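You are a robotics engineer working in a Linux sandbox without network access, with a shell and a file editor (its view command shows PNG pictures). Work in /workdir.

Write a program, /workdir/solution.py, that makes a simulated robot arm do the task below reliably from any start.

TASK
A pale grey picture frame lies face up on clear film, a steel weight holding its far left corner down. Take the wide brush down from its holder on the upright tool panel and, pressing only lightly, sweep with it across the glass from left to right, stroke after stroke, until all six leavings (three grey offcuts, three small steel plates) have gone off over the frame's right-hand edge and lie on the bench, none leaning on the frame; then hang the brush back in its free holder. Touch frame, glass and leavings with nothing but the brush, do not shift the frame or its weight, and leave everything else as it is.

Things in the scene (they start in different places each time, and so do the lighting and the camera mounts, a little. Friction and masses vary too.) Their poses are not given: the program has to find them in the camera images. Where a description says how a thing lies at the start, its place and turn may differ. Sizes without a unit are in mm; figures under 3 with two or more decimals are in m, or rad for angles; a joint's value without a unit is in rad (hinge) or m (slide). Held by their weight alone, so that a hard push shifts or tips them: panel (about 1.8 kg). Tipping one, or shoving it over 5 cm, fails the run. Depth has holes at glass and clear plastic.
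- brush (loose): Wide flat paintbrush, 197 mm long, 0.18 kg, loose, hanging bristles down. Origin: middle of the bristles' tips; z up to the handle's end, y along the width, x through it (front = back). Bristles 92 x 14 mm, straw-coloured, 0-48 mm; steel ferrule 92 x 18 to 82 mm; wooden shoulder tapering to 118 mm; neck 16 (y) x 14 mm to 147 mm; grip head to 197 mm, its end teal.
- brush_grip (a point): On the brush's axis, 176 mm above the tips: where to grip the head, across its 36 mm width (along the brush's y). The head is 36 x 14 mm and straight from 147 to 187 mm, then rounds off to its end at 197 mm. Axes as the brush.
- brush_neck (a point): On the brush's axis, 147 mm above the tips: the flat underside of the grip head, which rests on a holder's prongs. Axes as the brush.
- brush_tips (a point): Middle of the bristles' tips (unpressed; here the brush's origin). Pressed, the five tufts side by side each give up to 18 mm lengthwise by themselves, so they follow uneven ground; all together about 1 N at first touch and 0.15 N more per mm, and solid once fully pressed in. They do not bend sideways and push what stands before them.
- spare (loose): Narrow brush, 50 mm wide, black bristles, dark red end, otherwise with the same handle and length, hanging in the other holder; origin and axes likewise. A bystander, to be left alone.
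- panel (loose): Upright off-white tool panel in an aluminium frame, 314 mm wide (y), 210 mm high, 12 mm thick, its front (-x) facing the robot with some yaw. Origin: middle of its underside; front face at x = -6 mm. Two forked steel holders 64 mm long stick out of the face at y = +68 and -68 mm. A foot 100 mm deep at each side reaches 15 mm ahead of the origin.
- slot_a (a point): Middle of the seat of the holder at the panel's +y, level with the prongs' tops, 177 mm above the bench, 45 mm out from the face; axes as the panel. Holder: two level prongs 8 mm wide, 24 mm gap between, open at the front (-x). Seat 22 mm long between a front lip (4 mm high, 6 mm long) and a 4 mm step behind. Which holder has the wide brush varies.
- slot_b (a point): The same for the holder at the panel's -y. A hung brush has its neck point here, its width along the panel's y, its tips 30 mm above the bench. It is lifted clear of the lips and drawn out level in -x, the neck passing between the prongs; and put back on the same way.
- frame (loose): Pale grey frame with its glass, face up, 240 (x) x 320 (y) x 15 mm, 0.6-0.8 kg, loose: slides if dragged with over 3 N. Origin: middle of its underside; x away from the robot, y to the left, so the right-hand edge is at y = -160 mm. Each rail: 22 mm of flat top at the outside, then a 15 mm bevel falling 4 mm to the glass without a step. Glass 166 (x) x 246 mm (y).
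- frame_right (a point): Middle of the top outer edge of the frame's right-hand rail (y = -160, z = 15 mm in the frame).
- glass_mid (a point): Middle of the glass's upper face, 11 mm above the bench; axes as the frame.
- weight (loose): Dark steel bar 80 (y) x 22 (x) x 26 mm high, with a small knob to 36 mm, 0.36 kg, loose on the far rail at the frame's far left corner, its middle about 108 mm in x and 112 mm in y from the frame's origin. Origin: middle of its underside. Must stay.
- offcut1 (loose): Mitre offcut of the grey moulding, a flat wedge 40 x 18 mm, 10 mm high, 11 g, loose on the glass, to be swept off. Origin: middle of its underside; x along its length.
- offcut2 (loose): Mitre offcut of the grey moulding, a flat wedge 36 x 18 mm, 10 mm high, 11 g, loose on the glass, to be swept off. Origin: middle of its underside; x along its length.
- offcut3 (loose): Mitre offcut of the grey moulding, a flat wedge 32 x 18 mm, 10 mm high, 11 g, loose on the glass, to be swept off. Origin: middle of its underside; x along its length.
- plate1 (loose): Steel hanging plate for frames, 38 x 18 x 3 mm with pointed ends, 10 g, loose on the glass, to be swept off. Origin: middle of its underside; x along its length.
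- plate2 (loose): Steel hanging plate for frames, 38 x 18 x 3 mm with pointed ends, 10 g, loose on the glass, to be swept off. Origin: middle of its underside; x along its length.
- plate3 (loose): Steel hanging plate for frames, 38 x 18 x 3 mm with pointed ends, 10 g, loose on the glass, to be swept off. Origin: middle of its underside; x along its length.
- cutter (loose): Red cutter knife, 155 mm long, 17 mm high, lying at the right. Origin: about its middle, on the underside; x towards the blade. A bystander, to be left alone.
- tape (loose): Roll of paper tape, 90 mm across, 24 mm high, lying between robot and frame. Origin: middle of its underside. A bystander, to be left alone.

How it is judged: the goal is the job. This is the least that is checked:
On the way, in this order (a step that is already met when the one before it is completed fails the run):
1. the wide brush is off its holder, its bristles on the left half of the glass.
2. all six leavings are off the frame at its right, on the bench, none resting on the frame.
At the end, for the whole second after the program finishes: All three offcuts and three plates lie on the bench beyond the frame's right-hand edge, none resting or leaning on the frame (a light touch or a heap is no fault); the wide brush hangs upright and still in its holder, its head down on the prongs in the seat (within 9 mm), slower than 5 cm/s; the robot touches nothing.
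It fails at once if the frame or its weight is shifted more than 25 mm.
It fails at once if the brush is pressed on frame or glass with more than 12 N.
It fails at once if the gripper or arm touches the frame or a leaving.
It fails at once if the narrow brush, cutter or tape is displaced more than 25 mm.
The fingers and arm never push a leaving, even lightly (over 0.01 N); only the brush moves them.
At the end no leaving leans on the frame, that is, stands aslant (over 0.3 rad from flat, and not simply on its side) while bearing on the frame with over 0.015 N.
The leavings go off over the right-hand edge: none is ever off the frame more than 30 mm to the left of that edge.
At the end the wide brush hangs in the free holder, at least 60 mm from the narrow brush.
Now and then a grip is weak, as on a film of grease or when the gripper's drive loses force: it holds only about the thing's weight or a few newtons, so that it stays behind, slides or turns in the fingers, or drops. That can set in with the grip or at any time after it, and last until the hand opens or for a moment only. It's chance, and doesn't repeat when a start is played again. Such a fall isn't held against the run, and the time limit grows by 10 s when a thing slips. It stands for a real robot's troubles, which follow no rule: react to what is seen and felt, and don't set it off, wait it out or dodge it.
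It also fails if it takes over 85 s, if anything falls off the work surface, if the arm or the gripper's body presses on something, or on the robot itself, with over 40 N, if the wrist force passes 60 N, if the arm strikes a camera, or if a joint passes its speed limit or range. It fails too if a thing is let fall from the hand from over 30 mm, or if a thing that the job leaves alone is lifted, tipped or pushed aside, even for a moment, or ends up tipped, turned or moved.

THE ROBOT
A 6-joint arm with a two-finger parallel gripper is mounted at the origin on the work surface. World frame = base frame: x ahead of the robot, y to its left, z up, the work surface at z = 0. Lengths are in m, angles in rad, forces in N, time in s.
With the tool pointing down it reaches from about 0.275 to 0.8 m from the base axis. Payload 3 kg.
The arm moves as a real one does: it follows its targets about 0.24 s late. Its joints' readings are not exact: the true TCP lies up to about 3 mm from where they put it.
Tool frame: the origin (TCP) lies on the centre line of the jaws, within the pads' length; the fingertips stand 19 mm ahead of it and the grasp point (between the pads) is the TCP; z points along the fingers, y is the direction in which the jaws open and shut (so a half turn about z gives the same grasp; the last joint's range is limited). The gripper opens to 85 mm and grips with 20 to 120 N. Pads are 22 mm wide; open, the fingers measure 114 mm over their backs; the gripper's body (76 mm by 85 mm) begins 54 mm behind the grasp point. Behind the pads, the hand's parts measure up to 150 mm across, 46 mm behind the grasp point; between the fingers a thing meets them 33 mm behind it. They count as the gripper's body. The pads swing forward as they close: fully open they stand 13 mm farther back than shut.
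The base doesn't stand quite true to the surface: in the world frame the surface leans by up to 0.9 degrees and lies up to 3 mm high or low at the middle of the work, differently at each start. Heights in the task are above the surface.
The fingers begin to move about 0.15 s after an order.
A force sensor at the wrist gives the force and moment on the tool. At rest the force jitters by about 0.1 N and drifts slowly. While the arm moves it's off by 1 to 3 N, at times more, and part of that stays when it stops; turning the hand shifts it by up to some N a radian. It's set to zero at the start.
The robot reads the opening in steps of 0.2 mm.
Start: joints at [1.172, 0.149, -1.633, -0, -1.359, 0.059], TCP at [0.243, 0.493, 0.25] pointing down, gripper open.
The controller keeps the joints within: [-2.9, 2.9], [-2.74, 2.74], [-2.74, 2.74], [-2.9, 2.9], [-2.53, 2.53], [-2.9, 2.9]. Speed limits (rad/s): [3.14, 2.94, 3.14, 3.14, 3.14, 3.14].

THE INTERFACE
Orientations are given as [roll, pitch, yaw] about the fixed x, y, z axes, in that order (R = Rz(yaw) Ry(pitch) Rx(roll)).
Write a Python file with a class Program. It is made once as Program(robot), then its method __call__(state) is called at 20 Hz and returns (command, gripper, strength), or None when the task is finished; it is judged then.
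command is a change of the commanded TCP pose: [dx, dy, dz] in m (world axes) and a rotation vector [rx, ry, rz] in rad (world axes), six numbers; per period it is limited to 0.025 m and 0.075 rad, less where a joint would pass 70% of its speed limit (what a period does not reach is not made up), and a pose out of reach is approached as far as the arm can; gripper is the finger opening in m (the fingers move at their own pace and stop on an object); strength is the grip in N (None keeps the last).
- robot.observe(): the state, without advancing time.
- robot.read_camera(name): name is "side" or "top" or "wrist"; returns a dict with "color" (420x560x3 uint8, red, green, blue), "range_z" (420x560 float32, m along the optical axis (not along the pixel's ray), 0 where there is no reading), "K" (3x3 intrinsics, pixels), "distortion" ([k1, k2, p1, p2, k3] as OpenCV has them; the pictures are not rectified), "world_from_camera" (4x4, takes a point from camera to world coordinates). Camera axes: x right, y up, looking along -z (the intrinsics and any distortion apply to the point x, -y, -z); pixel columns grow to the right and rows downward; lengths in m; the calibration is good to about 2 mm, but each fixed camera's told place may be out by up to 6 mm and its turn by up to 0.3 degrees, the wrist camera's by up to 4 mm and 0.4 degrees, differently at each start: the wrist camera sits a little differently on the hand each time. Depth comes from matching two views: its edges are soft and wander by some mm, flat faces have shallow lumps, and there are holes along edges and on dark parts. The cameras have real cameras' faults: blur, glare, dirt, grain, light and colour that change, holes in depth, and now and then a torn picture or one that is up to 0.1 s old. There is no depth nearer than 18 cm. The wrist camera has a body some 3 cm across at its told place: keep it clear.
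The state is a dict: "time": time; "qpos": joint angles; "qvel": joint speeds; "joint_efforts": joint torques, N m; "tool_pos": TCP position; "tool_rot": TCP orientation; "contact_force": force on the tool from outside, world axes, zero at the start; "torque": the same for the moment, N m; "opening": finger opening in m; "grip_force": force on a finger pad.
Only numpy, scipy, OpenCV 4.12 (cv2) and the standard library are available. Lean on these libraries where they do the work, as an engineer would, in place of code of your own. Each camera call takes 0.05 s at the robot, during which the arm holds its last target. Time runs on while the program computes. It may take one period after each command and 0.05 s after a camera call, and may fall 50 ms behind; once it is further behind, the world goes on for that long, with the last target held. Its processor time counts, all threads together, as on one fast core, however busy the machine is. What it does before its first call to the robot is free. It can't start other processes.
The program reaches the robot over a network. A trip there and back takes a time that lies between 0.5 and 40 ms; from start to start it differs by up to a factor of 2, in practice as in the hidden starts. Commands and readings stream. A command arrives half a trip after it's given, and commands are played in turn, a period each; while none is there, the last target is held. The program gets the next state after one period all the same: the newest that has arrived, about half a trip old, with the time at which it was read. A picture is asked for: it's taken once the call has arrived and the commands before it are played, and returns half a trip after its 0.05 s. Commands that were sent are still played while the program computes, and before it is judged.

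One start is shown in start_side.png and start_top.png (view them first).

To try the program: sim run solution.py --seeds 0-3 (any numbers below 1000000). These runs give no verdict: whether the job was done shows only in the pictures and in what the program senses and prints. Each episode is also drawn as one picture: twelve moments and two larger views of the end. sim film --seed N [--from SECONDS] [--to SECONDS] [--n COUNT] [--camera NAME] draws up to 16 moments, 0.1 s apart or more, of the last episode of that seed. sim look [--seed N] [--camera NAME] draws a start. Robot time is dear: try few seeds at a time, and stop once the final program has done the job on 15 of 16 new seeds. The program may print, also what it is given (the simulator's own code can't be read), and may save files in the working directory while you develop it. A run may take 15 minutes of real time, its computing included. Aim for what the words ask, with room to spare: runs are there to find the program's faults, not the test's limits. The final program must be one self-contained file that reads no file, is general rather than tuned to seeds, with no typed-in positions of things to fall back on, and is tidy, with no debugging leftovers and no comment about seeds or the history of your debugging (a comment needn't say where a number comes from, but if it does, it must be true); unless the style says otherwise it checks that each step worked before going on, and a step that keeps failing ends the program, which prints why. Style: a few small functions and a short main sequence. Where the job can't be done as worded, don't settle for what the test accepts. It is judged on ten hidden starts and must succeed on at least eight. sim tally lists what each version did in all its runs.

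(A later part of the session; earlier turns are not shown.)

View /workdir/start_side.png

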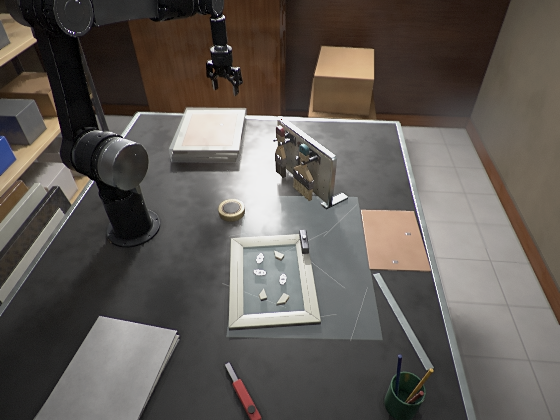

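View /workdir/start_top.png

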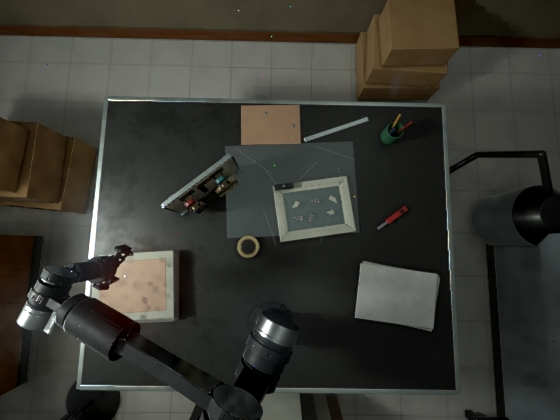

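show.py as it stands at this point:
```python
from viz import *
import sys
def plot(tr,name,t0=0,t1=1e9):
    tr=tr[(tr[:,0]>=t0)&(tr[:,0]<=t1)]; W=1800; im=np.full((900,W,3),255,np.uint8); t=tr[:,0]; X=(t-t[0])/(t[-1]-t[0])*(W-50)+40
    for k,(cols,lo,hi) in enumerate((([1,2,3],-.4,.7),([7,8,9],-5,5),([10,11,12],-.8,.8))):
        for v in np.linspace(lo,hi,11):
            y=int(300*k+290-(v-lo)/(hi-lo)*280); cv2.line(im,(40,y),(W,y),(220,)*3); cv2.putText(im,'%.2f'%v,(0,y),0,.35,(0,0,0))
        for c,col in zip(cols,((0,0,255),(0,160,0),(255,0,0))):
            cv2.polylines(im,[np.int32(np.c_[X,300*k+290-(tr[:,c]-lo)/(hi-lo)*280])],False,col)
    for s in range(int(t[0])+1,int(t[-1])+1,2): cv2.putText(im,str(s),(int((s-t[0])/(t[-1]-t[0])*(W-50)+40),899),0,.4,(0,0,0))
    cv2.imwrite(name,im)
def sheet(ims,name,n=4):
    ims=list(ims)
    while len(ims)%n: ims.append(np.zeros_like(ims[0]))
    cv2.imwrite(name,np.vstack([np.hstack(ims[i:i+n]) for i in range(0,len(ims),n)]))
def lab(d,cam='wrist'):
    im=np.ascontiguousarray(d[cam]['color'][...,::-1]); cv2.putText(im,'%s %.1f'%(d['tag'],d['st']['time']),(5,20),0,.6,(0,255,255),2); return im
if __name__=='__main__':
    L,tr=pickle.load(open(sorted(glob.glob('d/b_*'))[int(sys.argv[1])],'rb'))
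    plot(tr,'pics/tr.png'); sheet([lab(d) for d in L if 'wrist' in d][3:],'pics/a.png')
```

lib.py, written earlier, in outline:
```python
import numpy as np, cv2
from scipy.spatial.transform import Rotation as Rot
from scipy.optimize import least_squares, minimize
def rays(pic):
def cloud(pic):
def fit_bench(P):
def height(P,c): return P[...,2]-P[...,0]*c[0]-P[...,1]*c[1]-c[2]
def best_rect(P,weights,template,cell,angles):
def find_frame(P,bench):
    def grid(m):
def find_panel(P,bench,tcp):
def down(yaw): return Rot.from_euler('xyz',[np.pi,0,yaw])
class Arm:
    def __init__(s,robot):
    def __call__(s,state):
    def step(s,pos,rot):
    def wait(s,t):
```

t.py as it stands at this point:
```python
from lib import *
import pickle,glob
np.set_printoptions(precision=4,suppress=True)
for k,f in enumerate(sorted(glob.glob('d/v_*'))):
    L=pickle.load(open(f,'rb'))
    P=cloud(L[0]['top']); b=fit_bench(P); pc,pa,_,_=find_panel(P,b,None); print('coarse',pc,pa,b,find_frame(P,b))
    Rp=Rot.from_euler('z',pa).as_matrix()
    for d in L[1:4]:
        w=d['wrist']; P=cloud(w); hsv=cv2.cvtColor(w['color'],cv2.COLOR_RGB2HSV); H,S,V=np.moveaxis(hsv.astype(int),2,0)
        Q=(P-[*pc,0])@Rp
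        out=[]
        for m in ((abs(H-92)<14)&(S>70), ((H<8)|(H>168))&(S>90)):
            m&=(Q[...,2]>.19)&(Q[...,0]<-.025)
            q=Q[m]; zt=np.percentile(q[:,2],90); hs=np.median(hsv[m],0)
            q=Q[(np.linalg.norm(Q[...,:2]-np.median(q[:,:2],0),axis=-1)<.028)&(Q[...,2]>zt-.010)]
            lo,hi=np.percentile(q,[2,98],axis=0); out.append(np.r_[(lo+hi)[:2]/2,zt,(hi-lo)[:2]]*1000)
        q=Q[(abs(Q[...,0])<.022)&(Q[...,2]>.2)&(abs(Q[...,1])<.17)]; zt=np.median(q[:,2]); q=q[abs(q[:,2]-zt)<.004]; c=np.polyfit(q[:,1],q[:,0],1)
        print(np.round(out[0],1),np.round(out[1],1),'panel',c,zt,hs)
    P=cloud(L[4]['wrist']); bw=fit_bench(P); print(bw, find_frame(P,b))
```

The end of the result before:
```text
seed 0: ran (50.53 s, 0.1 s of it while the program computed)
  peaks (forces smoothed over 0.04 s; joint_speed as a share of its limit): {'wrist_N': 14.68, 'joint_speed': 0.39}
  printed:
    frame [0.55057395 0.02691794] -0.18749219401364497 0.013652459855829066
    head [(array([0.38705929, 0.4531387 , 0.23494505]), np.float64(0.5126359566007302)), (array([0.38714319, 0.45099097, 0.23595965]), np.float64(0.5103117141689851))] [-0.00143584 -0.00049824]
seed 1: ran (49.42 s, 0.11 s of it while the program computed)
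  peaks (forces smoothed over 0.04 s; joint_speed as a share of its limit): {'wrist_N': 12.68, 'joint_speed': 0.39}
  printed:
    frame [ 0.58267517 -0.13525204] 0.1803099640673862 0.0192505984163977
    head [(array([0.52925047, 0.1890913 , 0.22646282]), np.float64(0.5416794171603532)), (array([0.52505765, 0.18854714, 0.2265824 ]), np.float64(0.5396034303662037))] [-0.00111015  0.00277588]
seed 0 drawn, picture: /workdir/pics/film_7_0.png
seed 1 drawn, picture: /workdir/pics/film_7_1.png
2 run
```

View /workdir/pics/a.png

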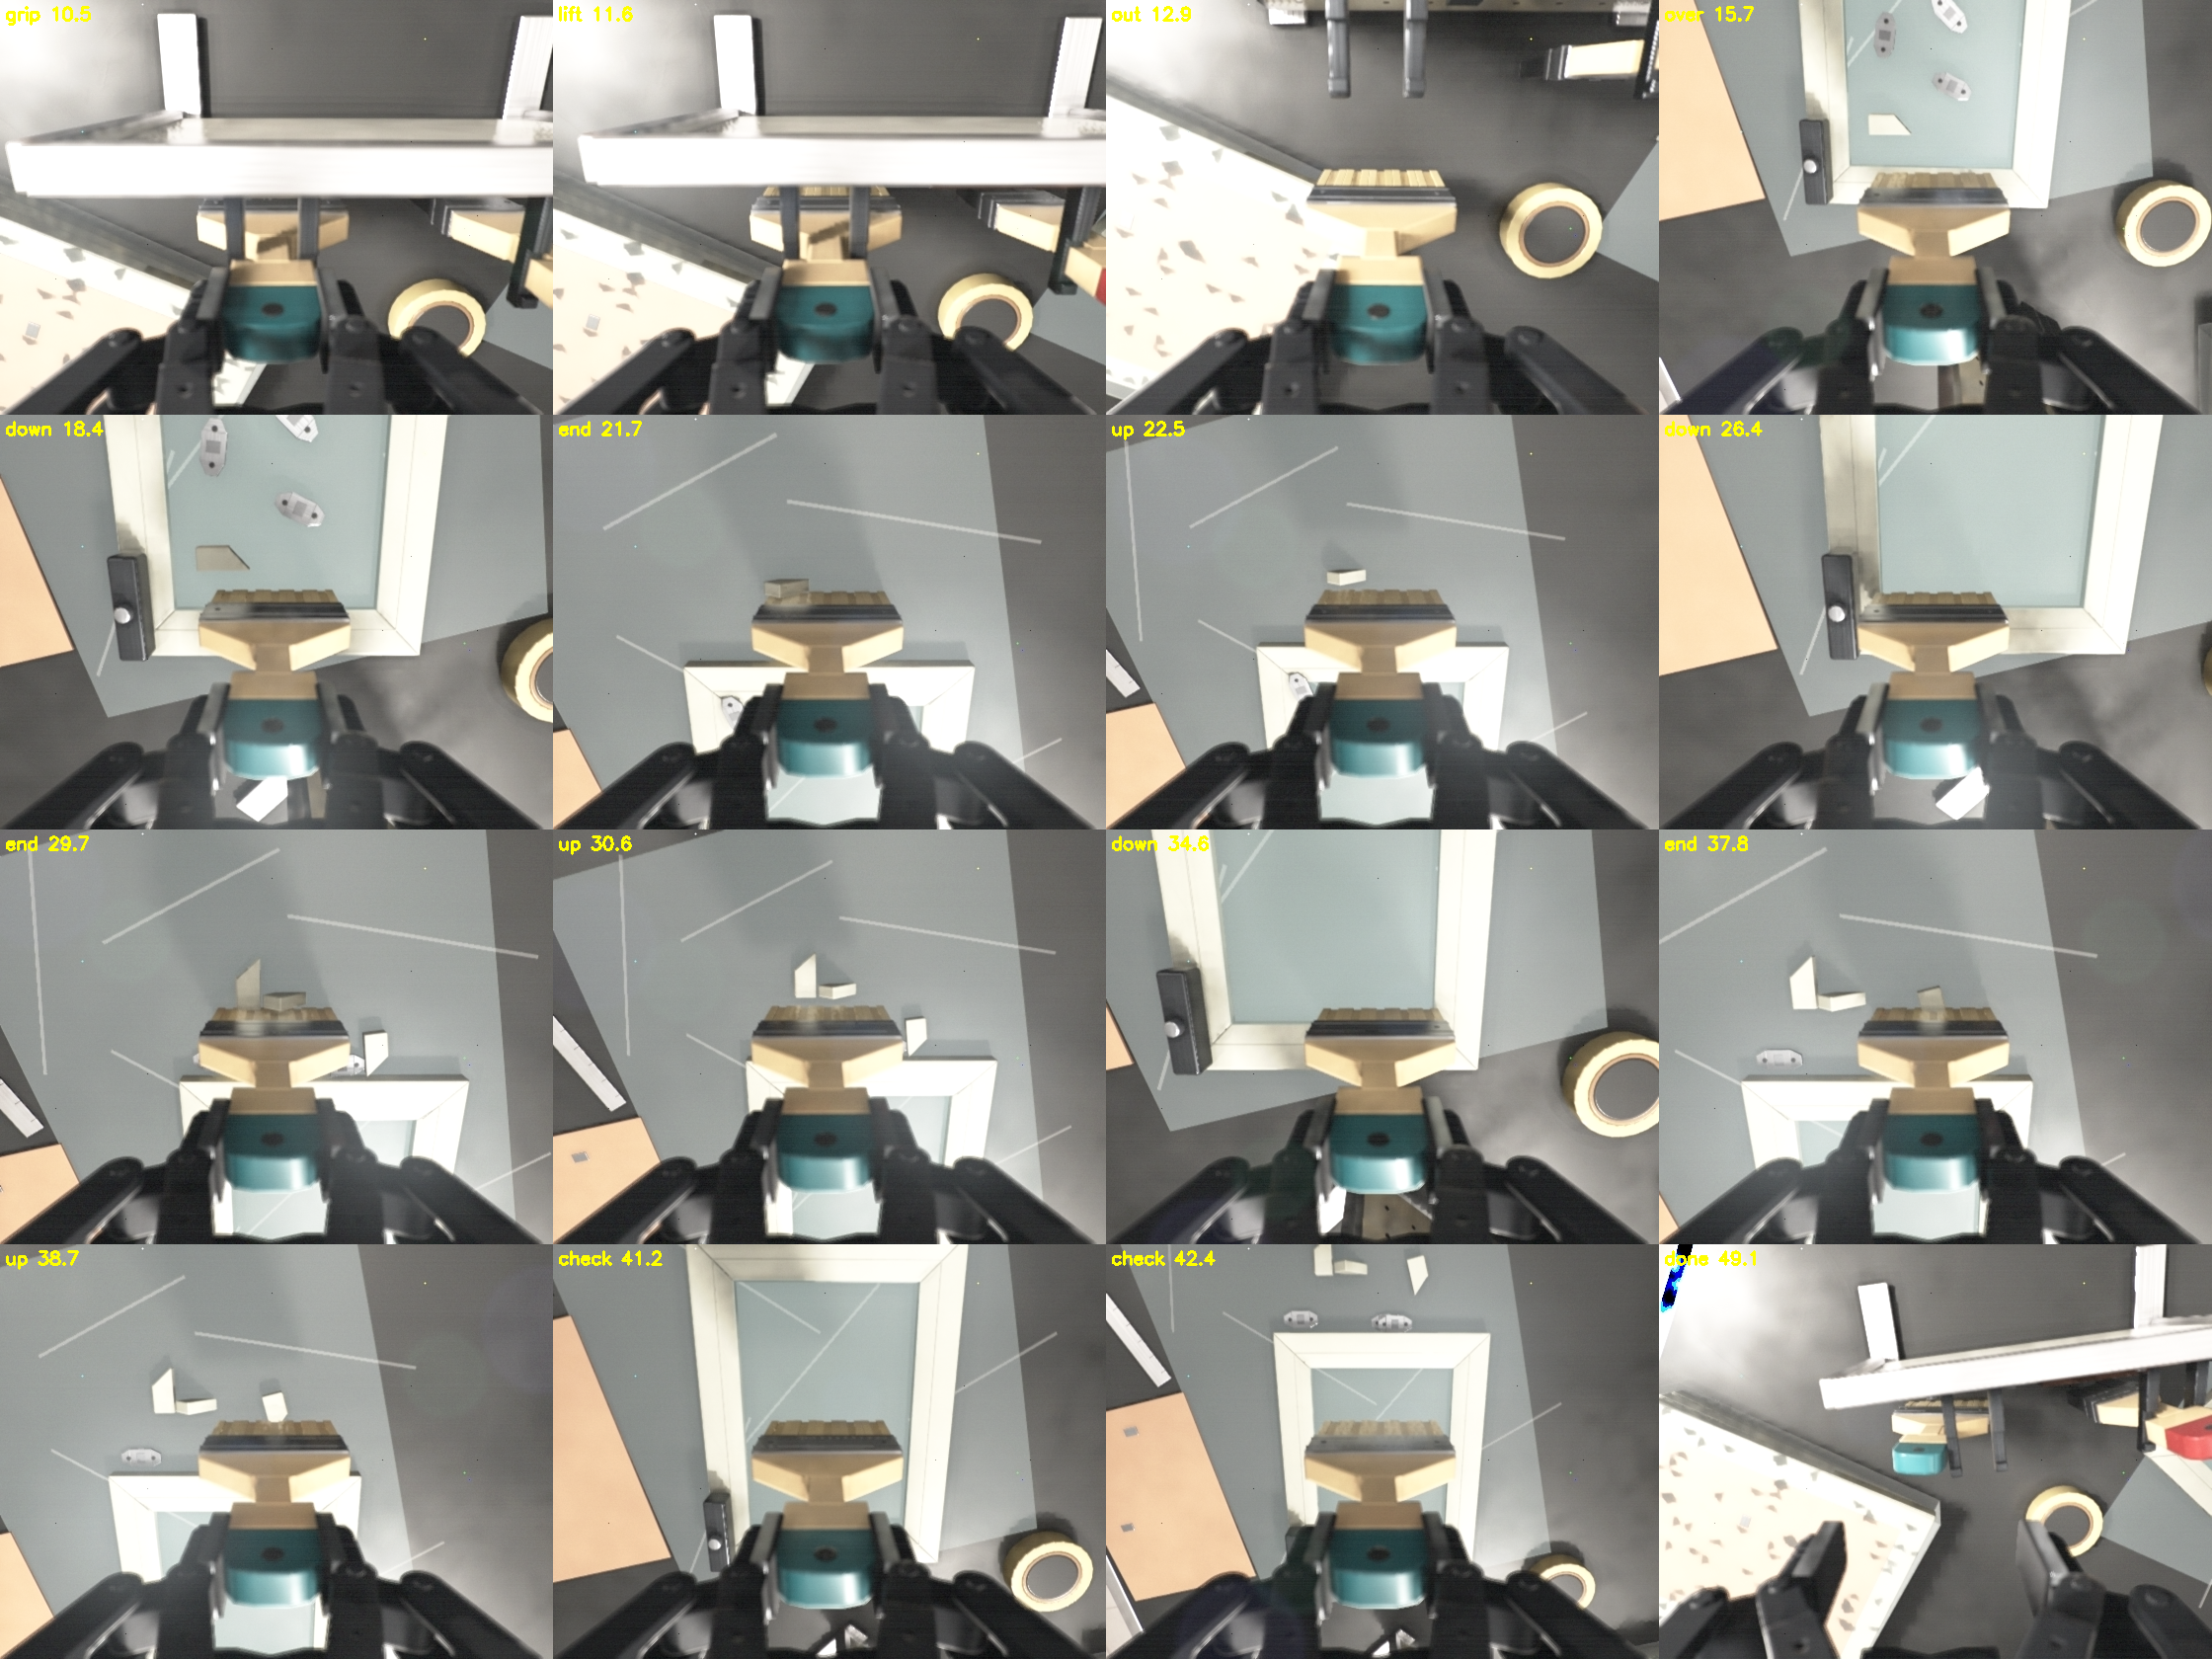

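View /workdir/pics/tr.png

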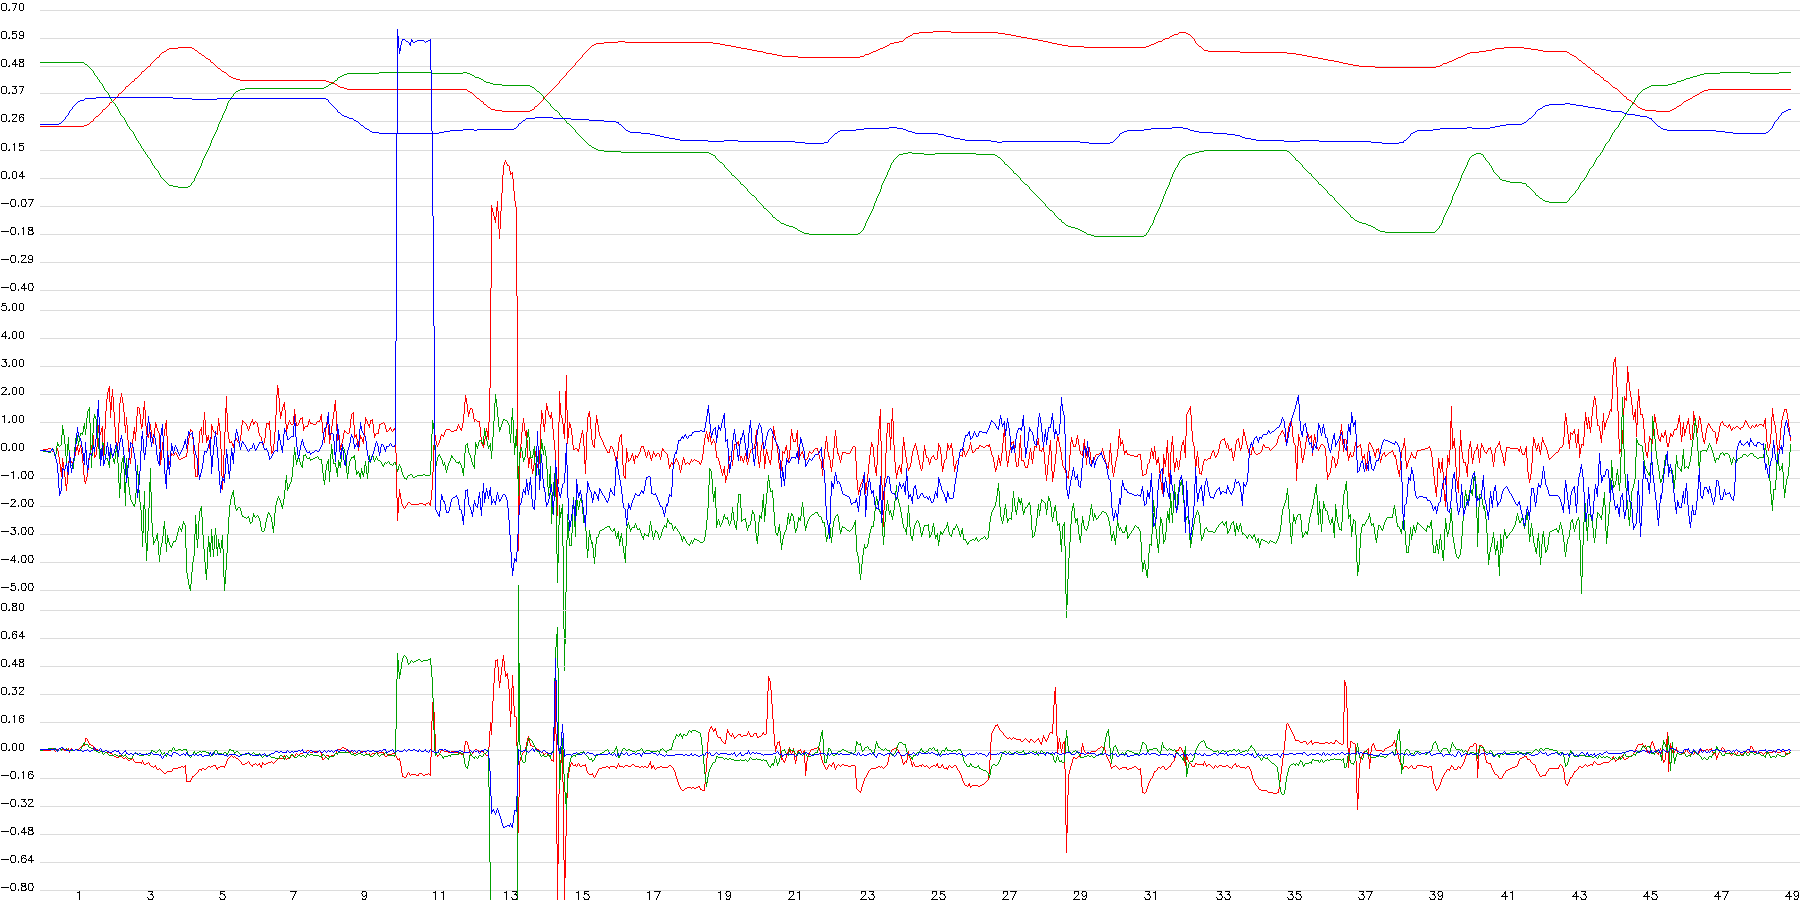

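```bash
cd /workdir; sim film --seed 0 --from 12.2 --to 15.2 --n 12 --camera top; python3 show.py -1
```

View /workdir/pics/film_7_0.png

View /workdir/pics/a.png

View /workdir/pics/tr.png

```text
picture: /workdir/pics/part_0_0.png
```

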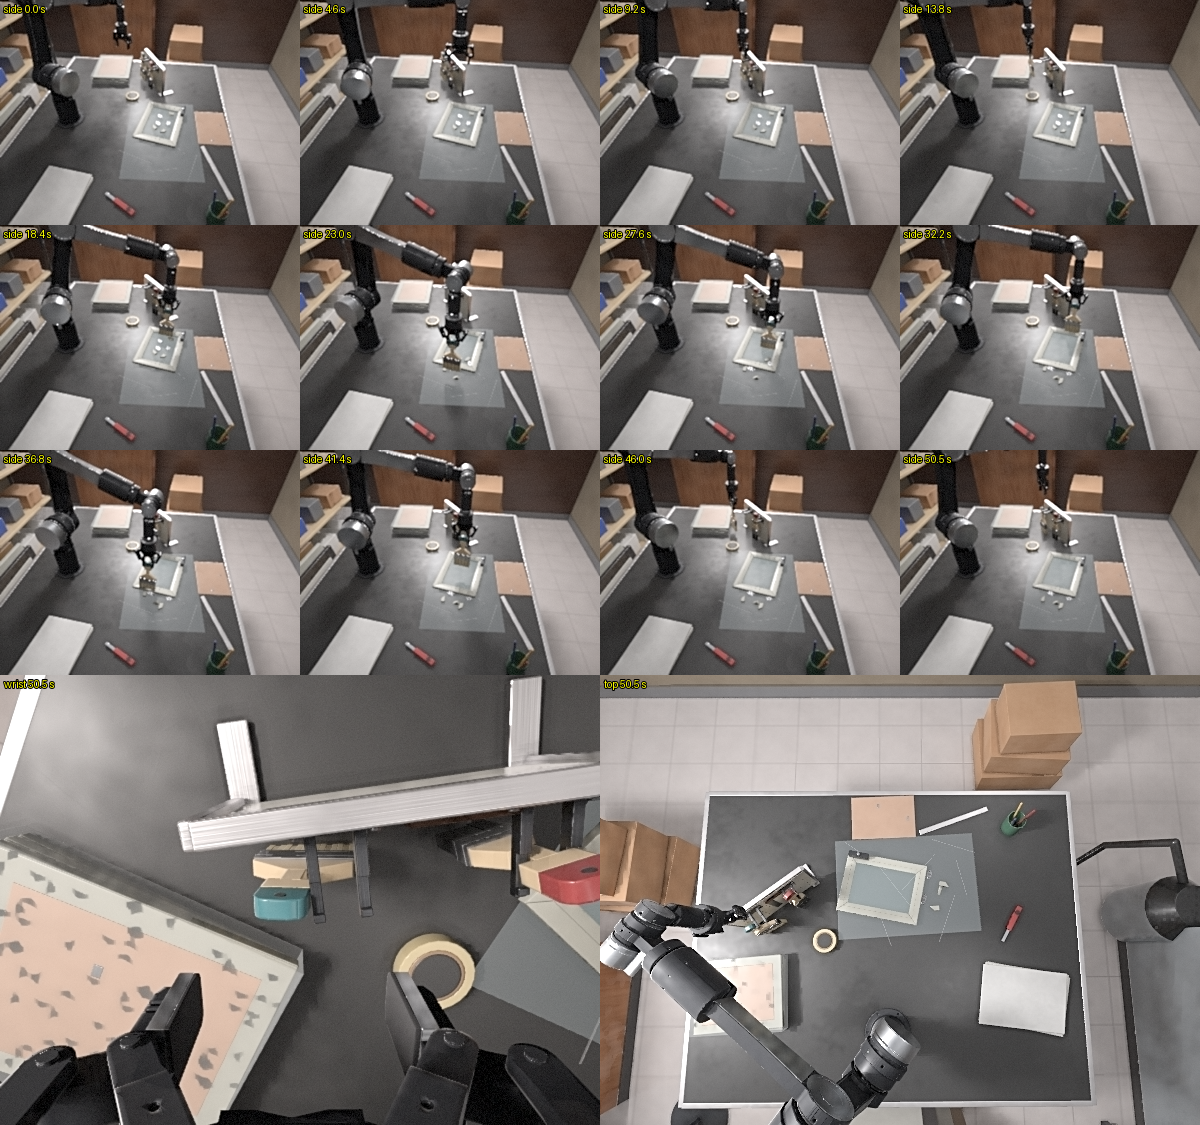

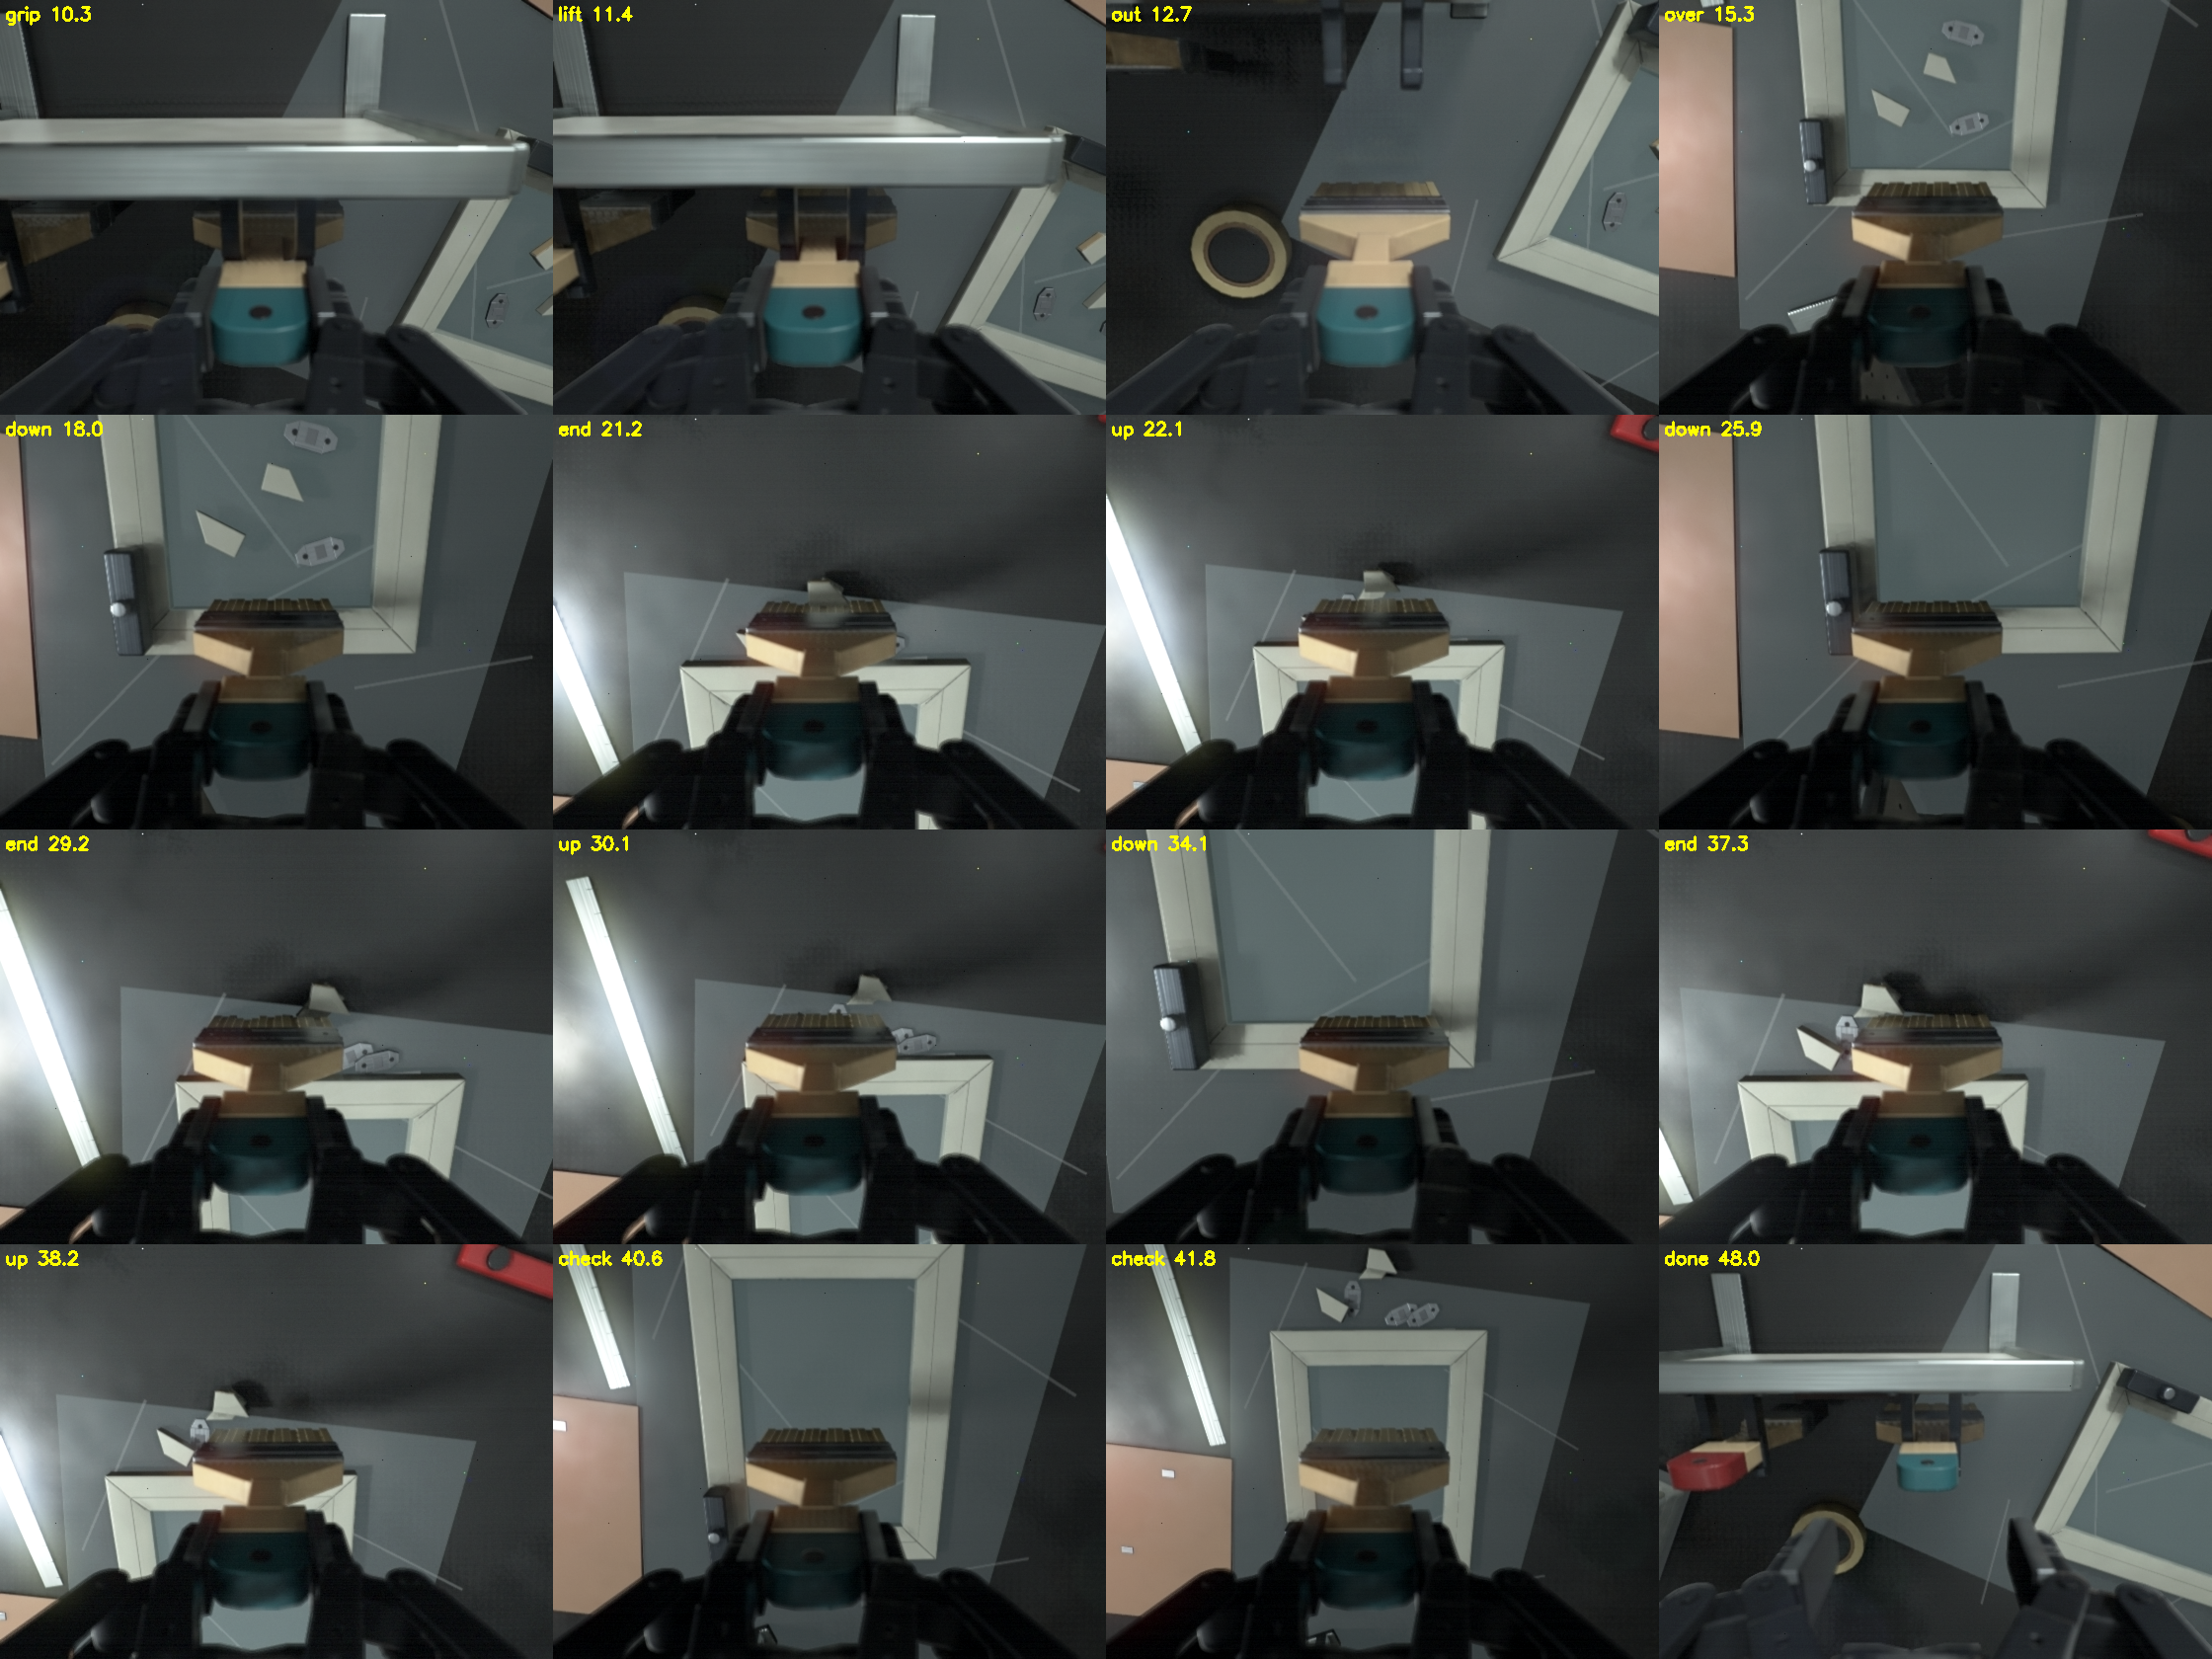

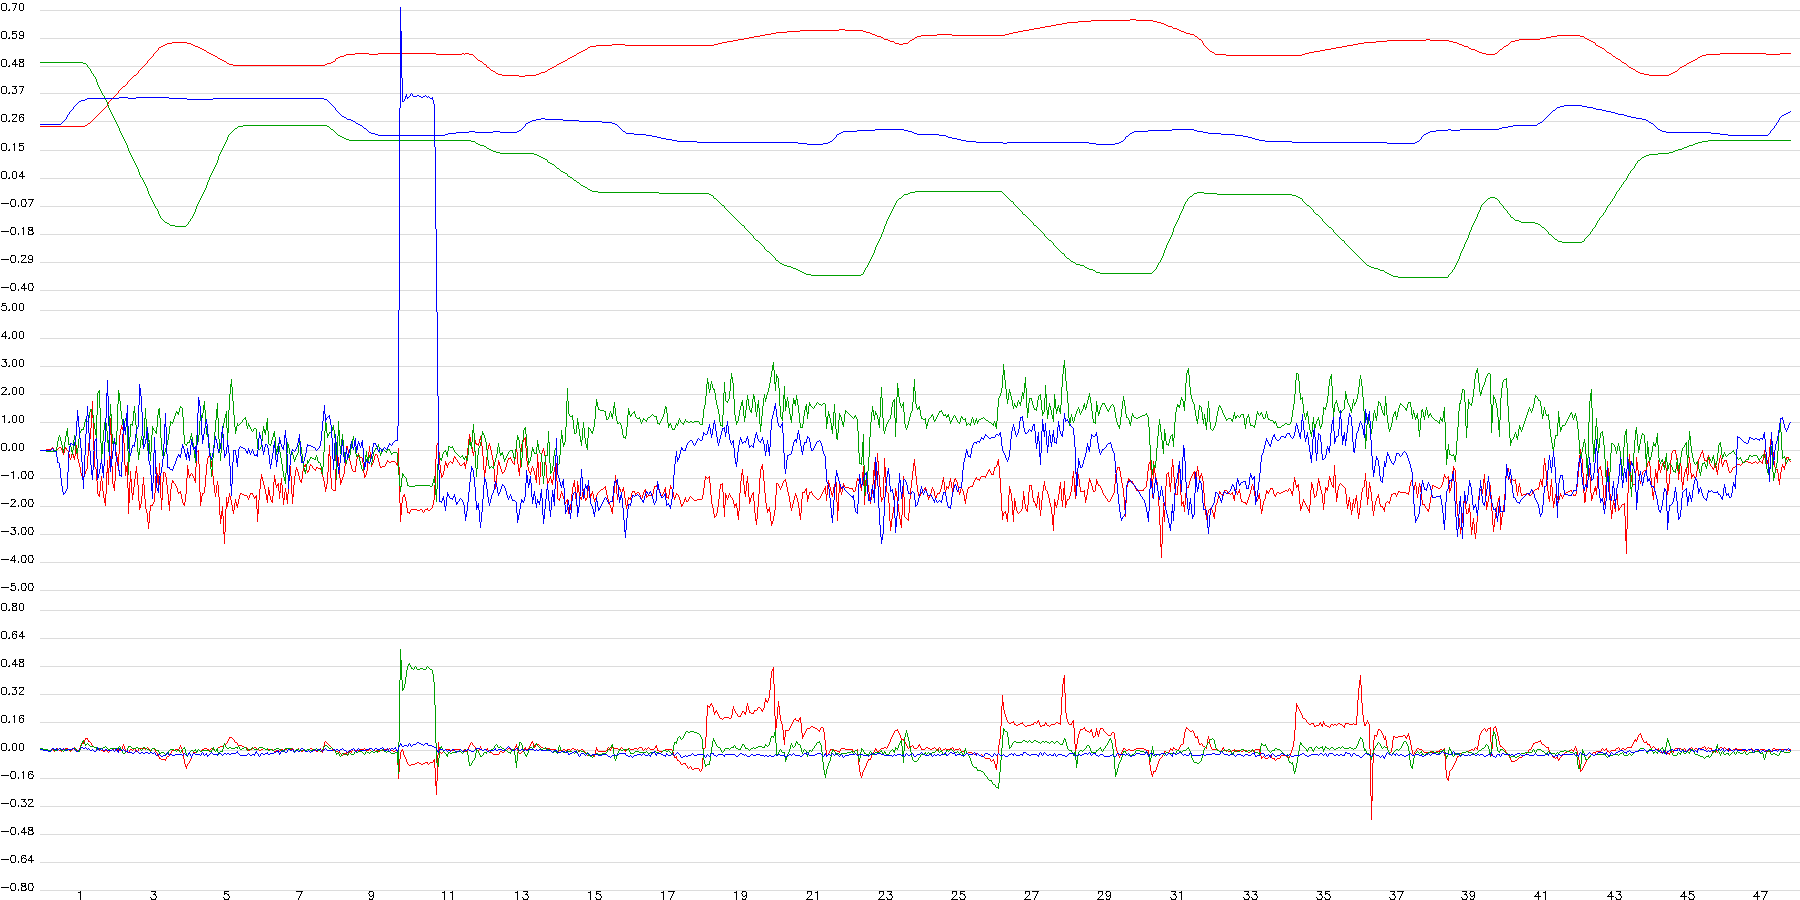

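```bash
cd /workdir; cat > t.py <<'E'
from show import *
import lib
from scipy.spatial.transform import Rotation as Rot
ims=[]
for f in sorted(glob.glob('d/b_*')):
    L,tr=pickle.load(open(f,'rb'))
    for d in [d for d in L if d['tag']=='check'][-1:]+[d for d in L if d['tag']=='over']:
        w=d['wrist']; P=cloud(w); st=d['st']; R=Rot.from_euler('xyz',st['tool_rot']).as_matrix(); Q=(P-st['tool_pos'])@R
        z=np.nanmedian(P[:170,200:380,2])
        side=np.zeros((420,560,3),np.uint8); m=(abs(Q[...,1])<.06)&(Q[...,2]<.2)&(abs(Q[...,0])<.06)
        q=Q[m]; c=w['color'][m][:,::-1]
        side[np.int32(q[:,2]*2000).clip(0,419),np.int32(q[:,0]*2000+120)]=c; side[np.int32(q[:,2]*2000).clip(0,419),np.int32(q[:,1]*2000+400)]=c
        ims+=[lab(d),hmap(P,z-.018,z+.012),hmap(Q,0,.2),side]
sheet(ims,'pics/a.png')
E
python3 t.py
```

View /workdir/pics/a.png

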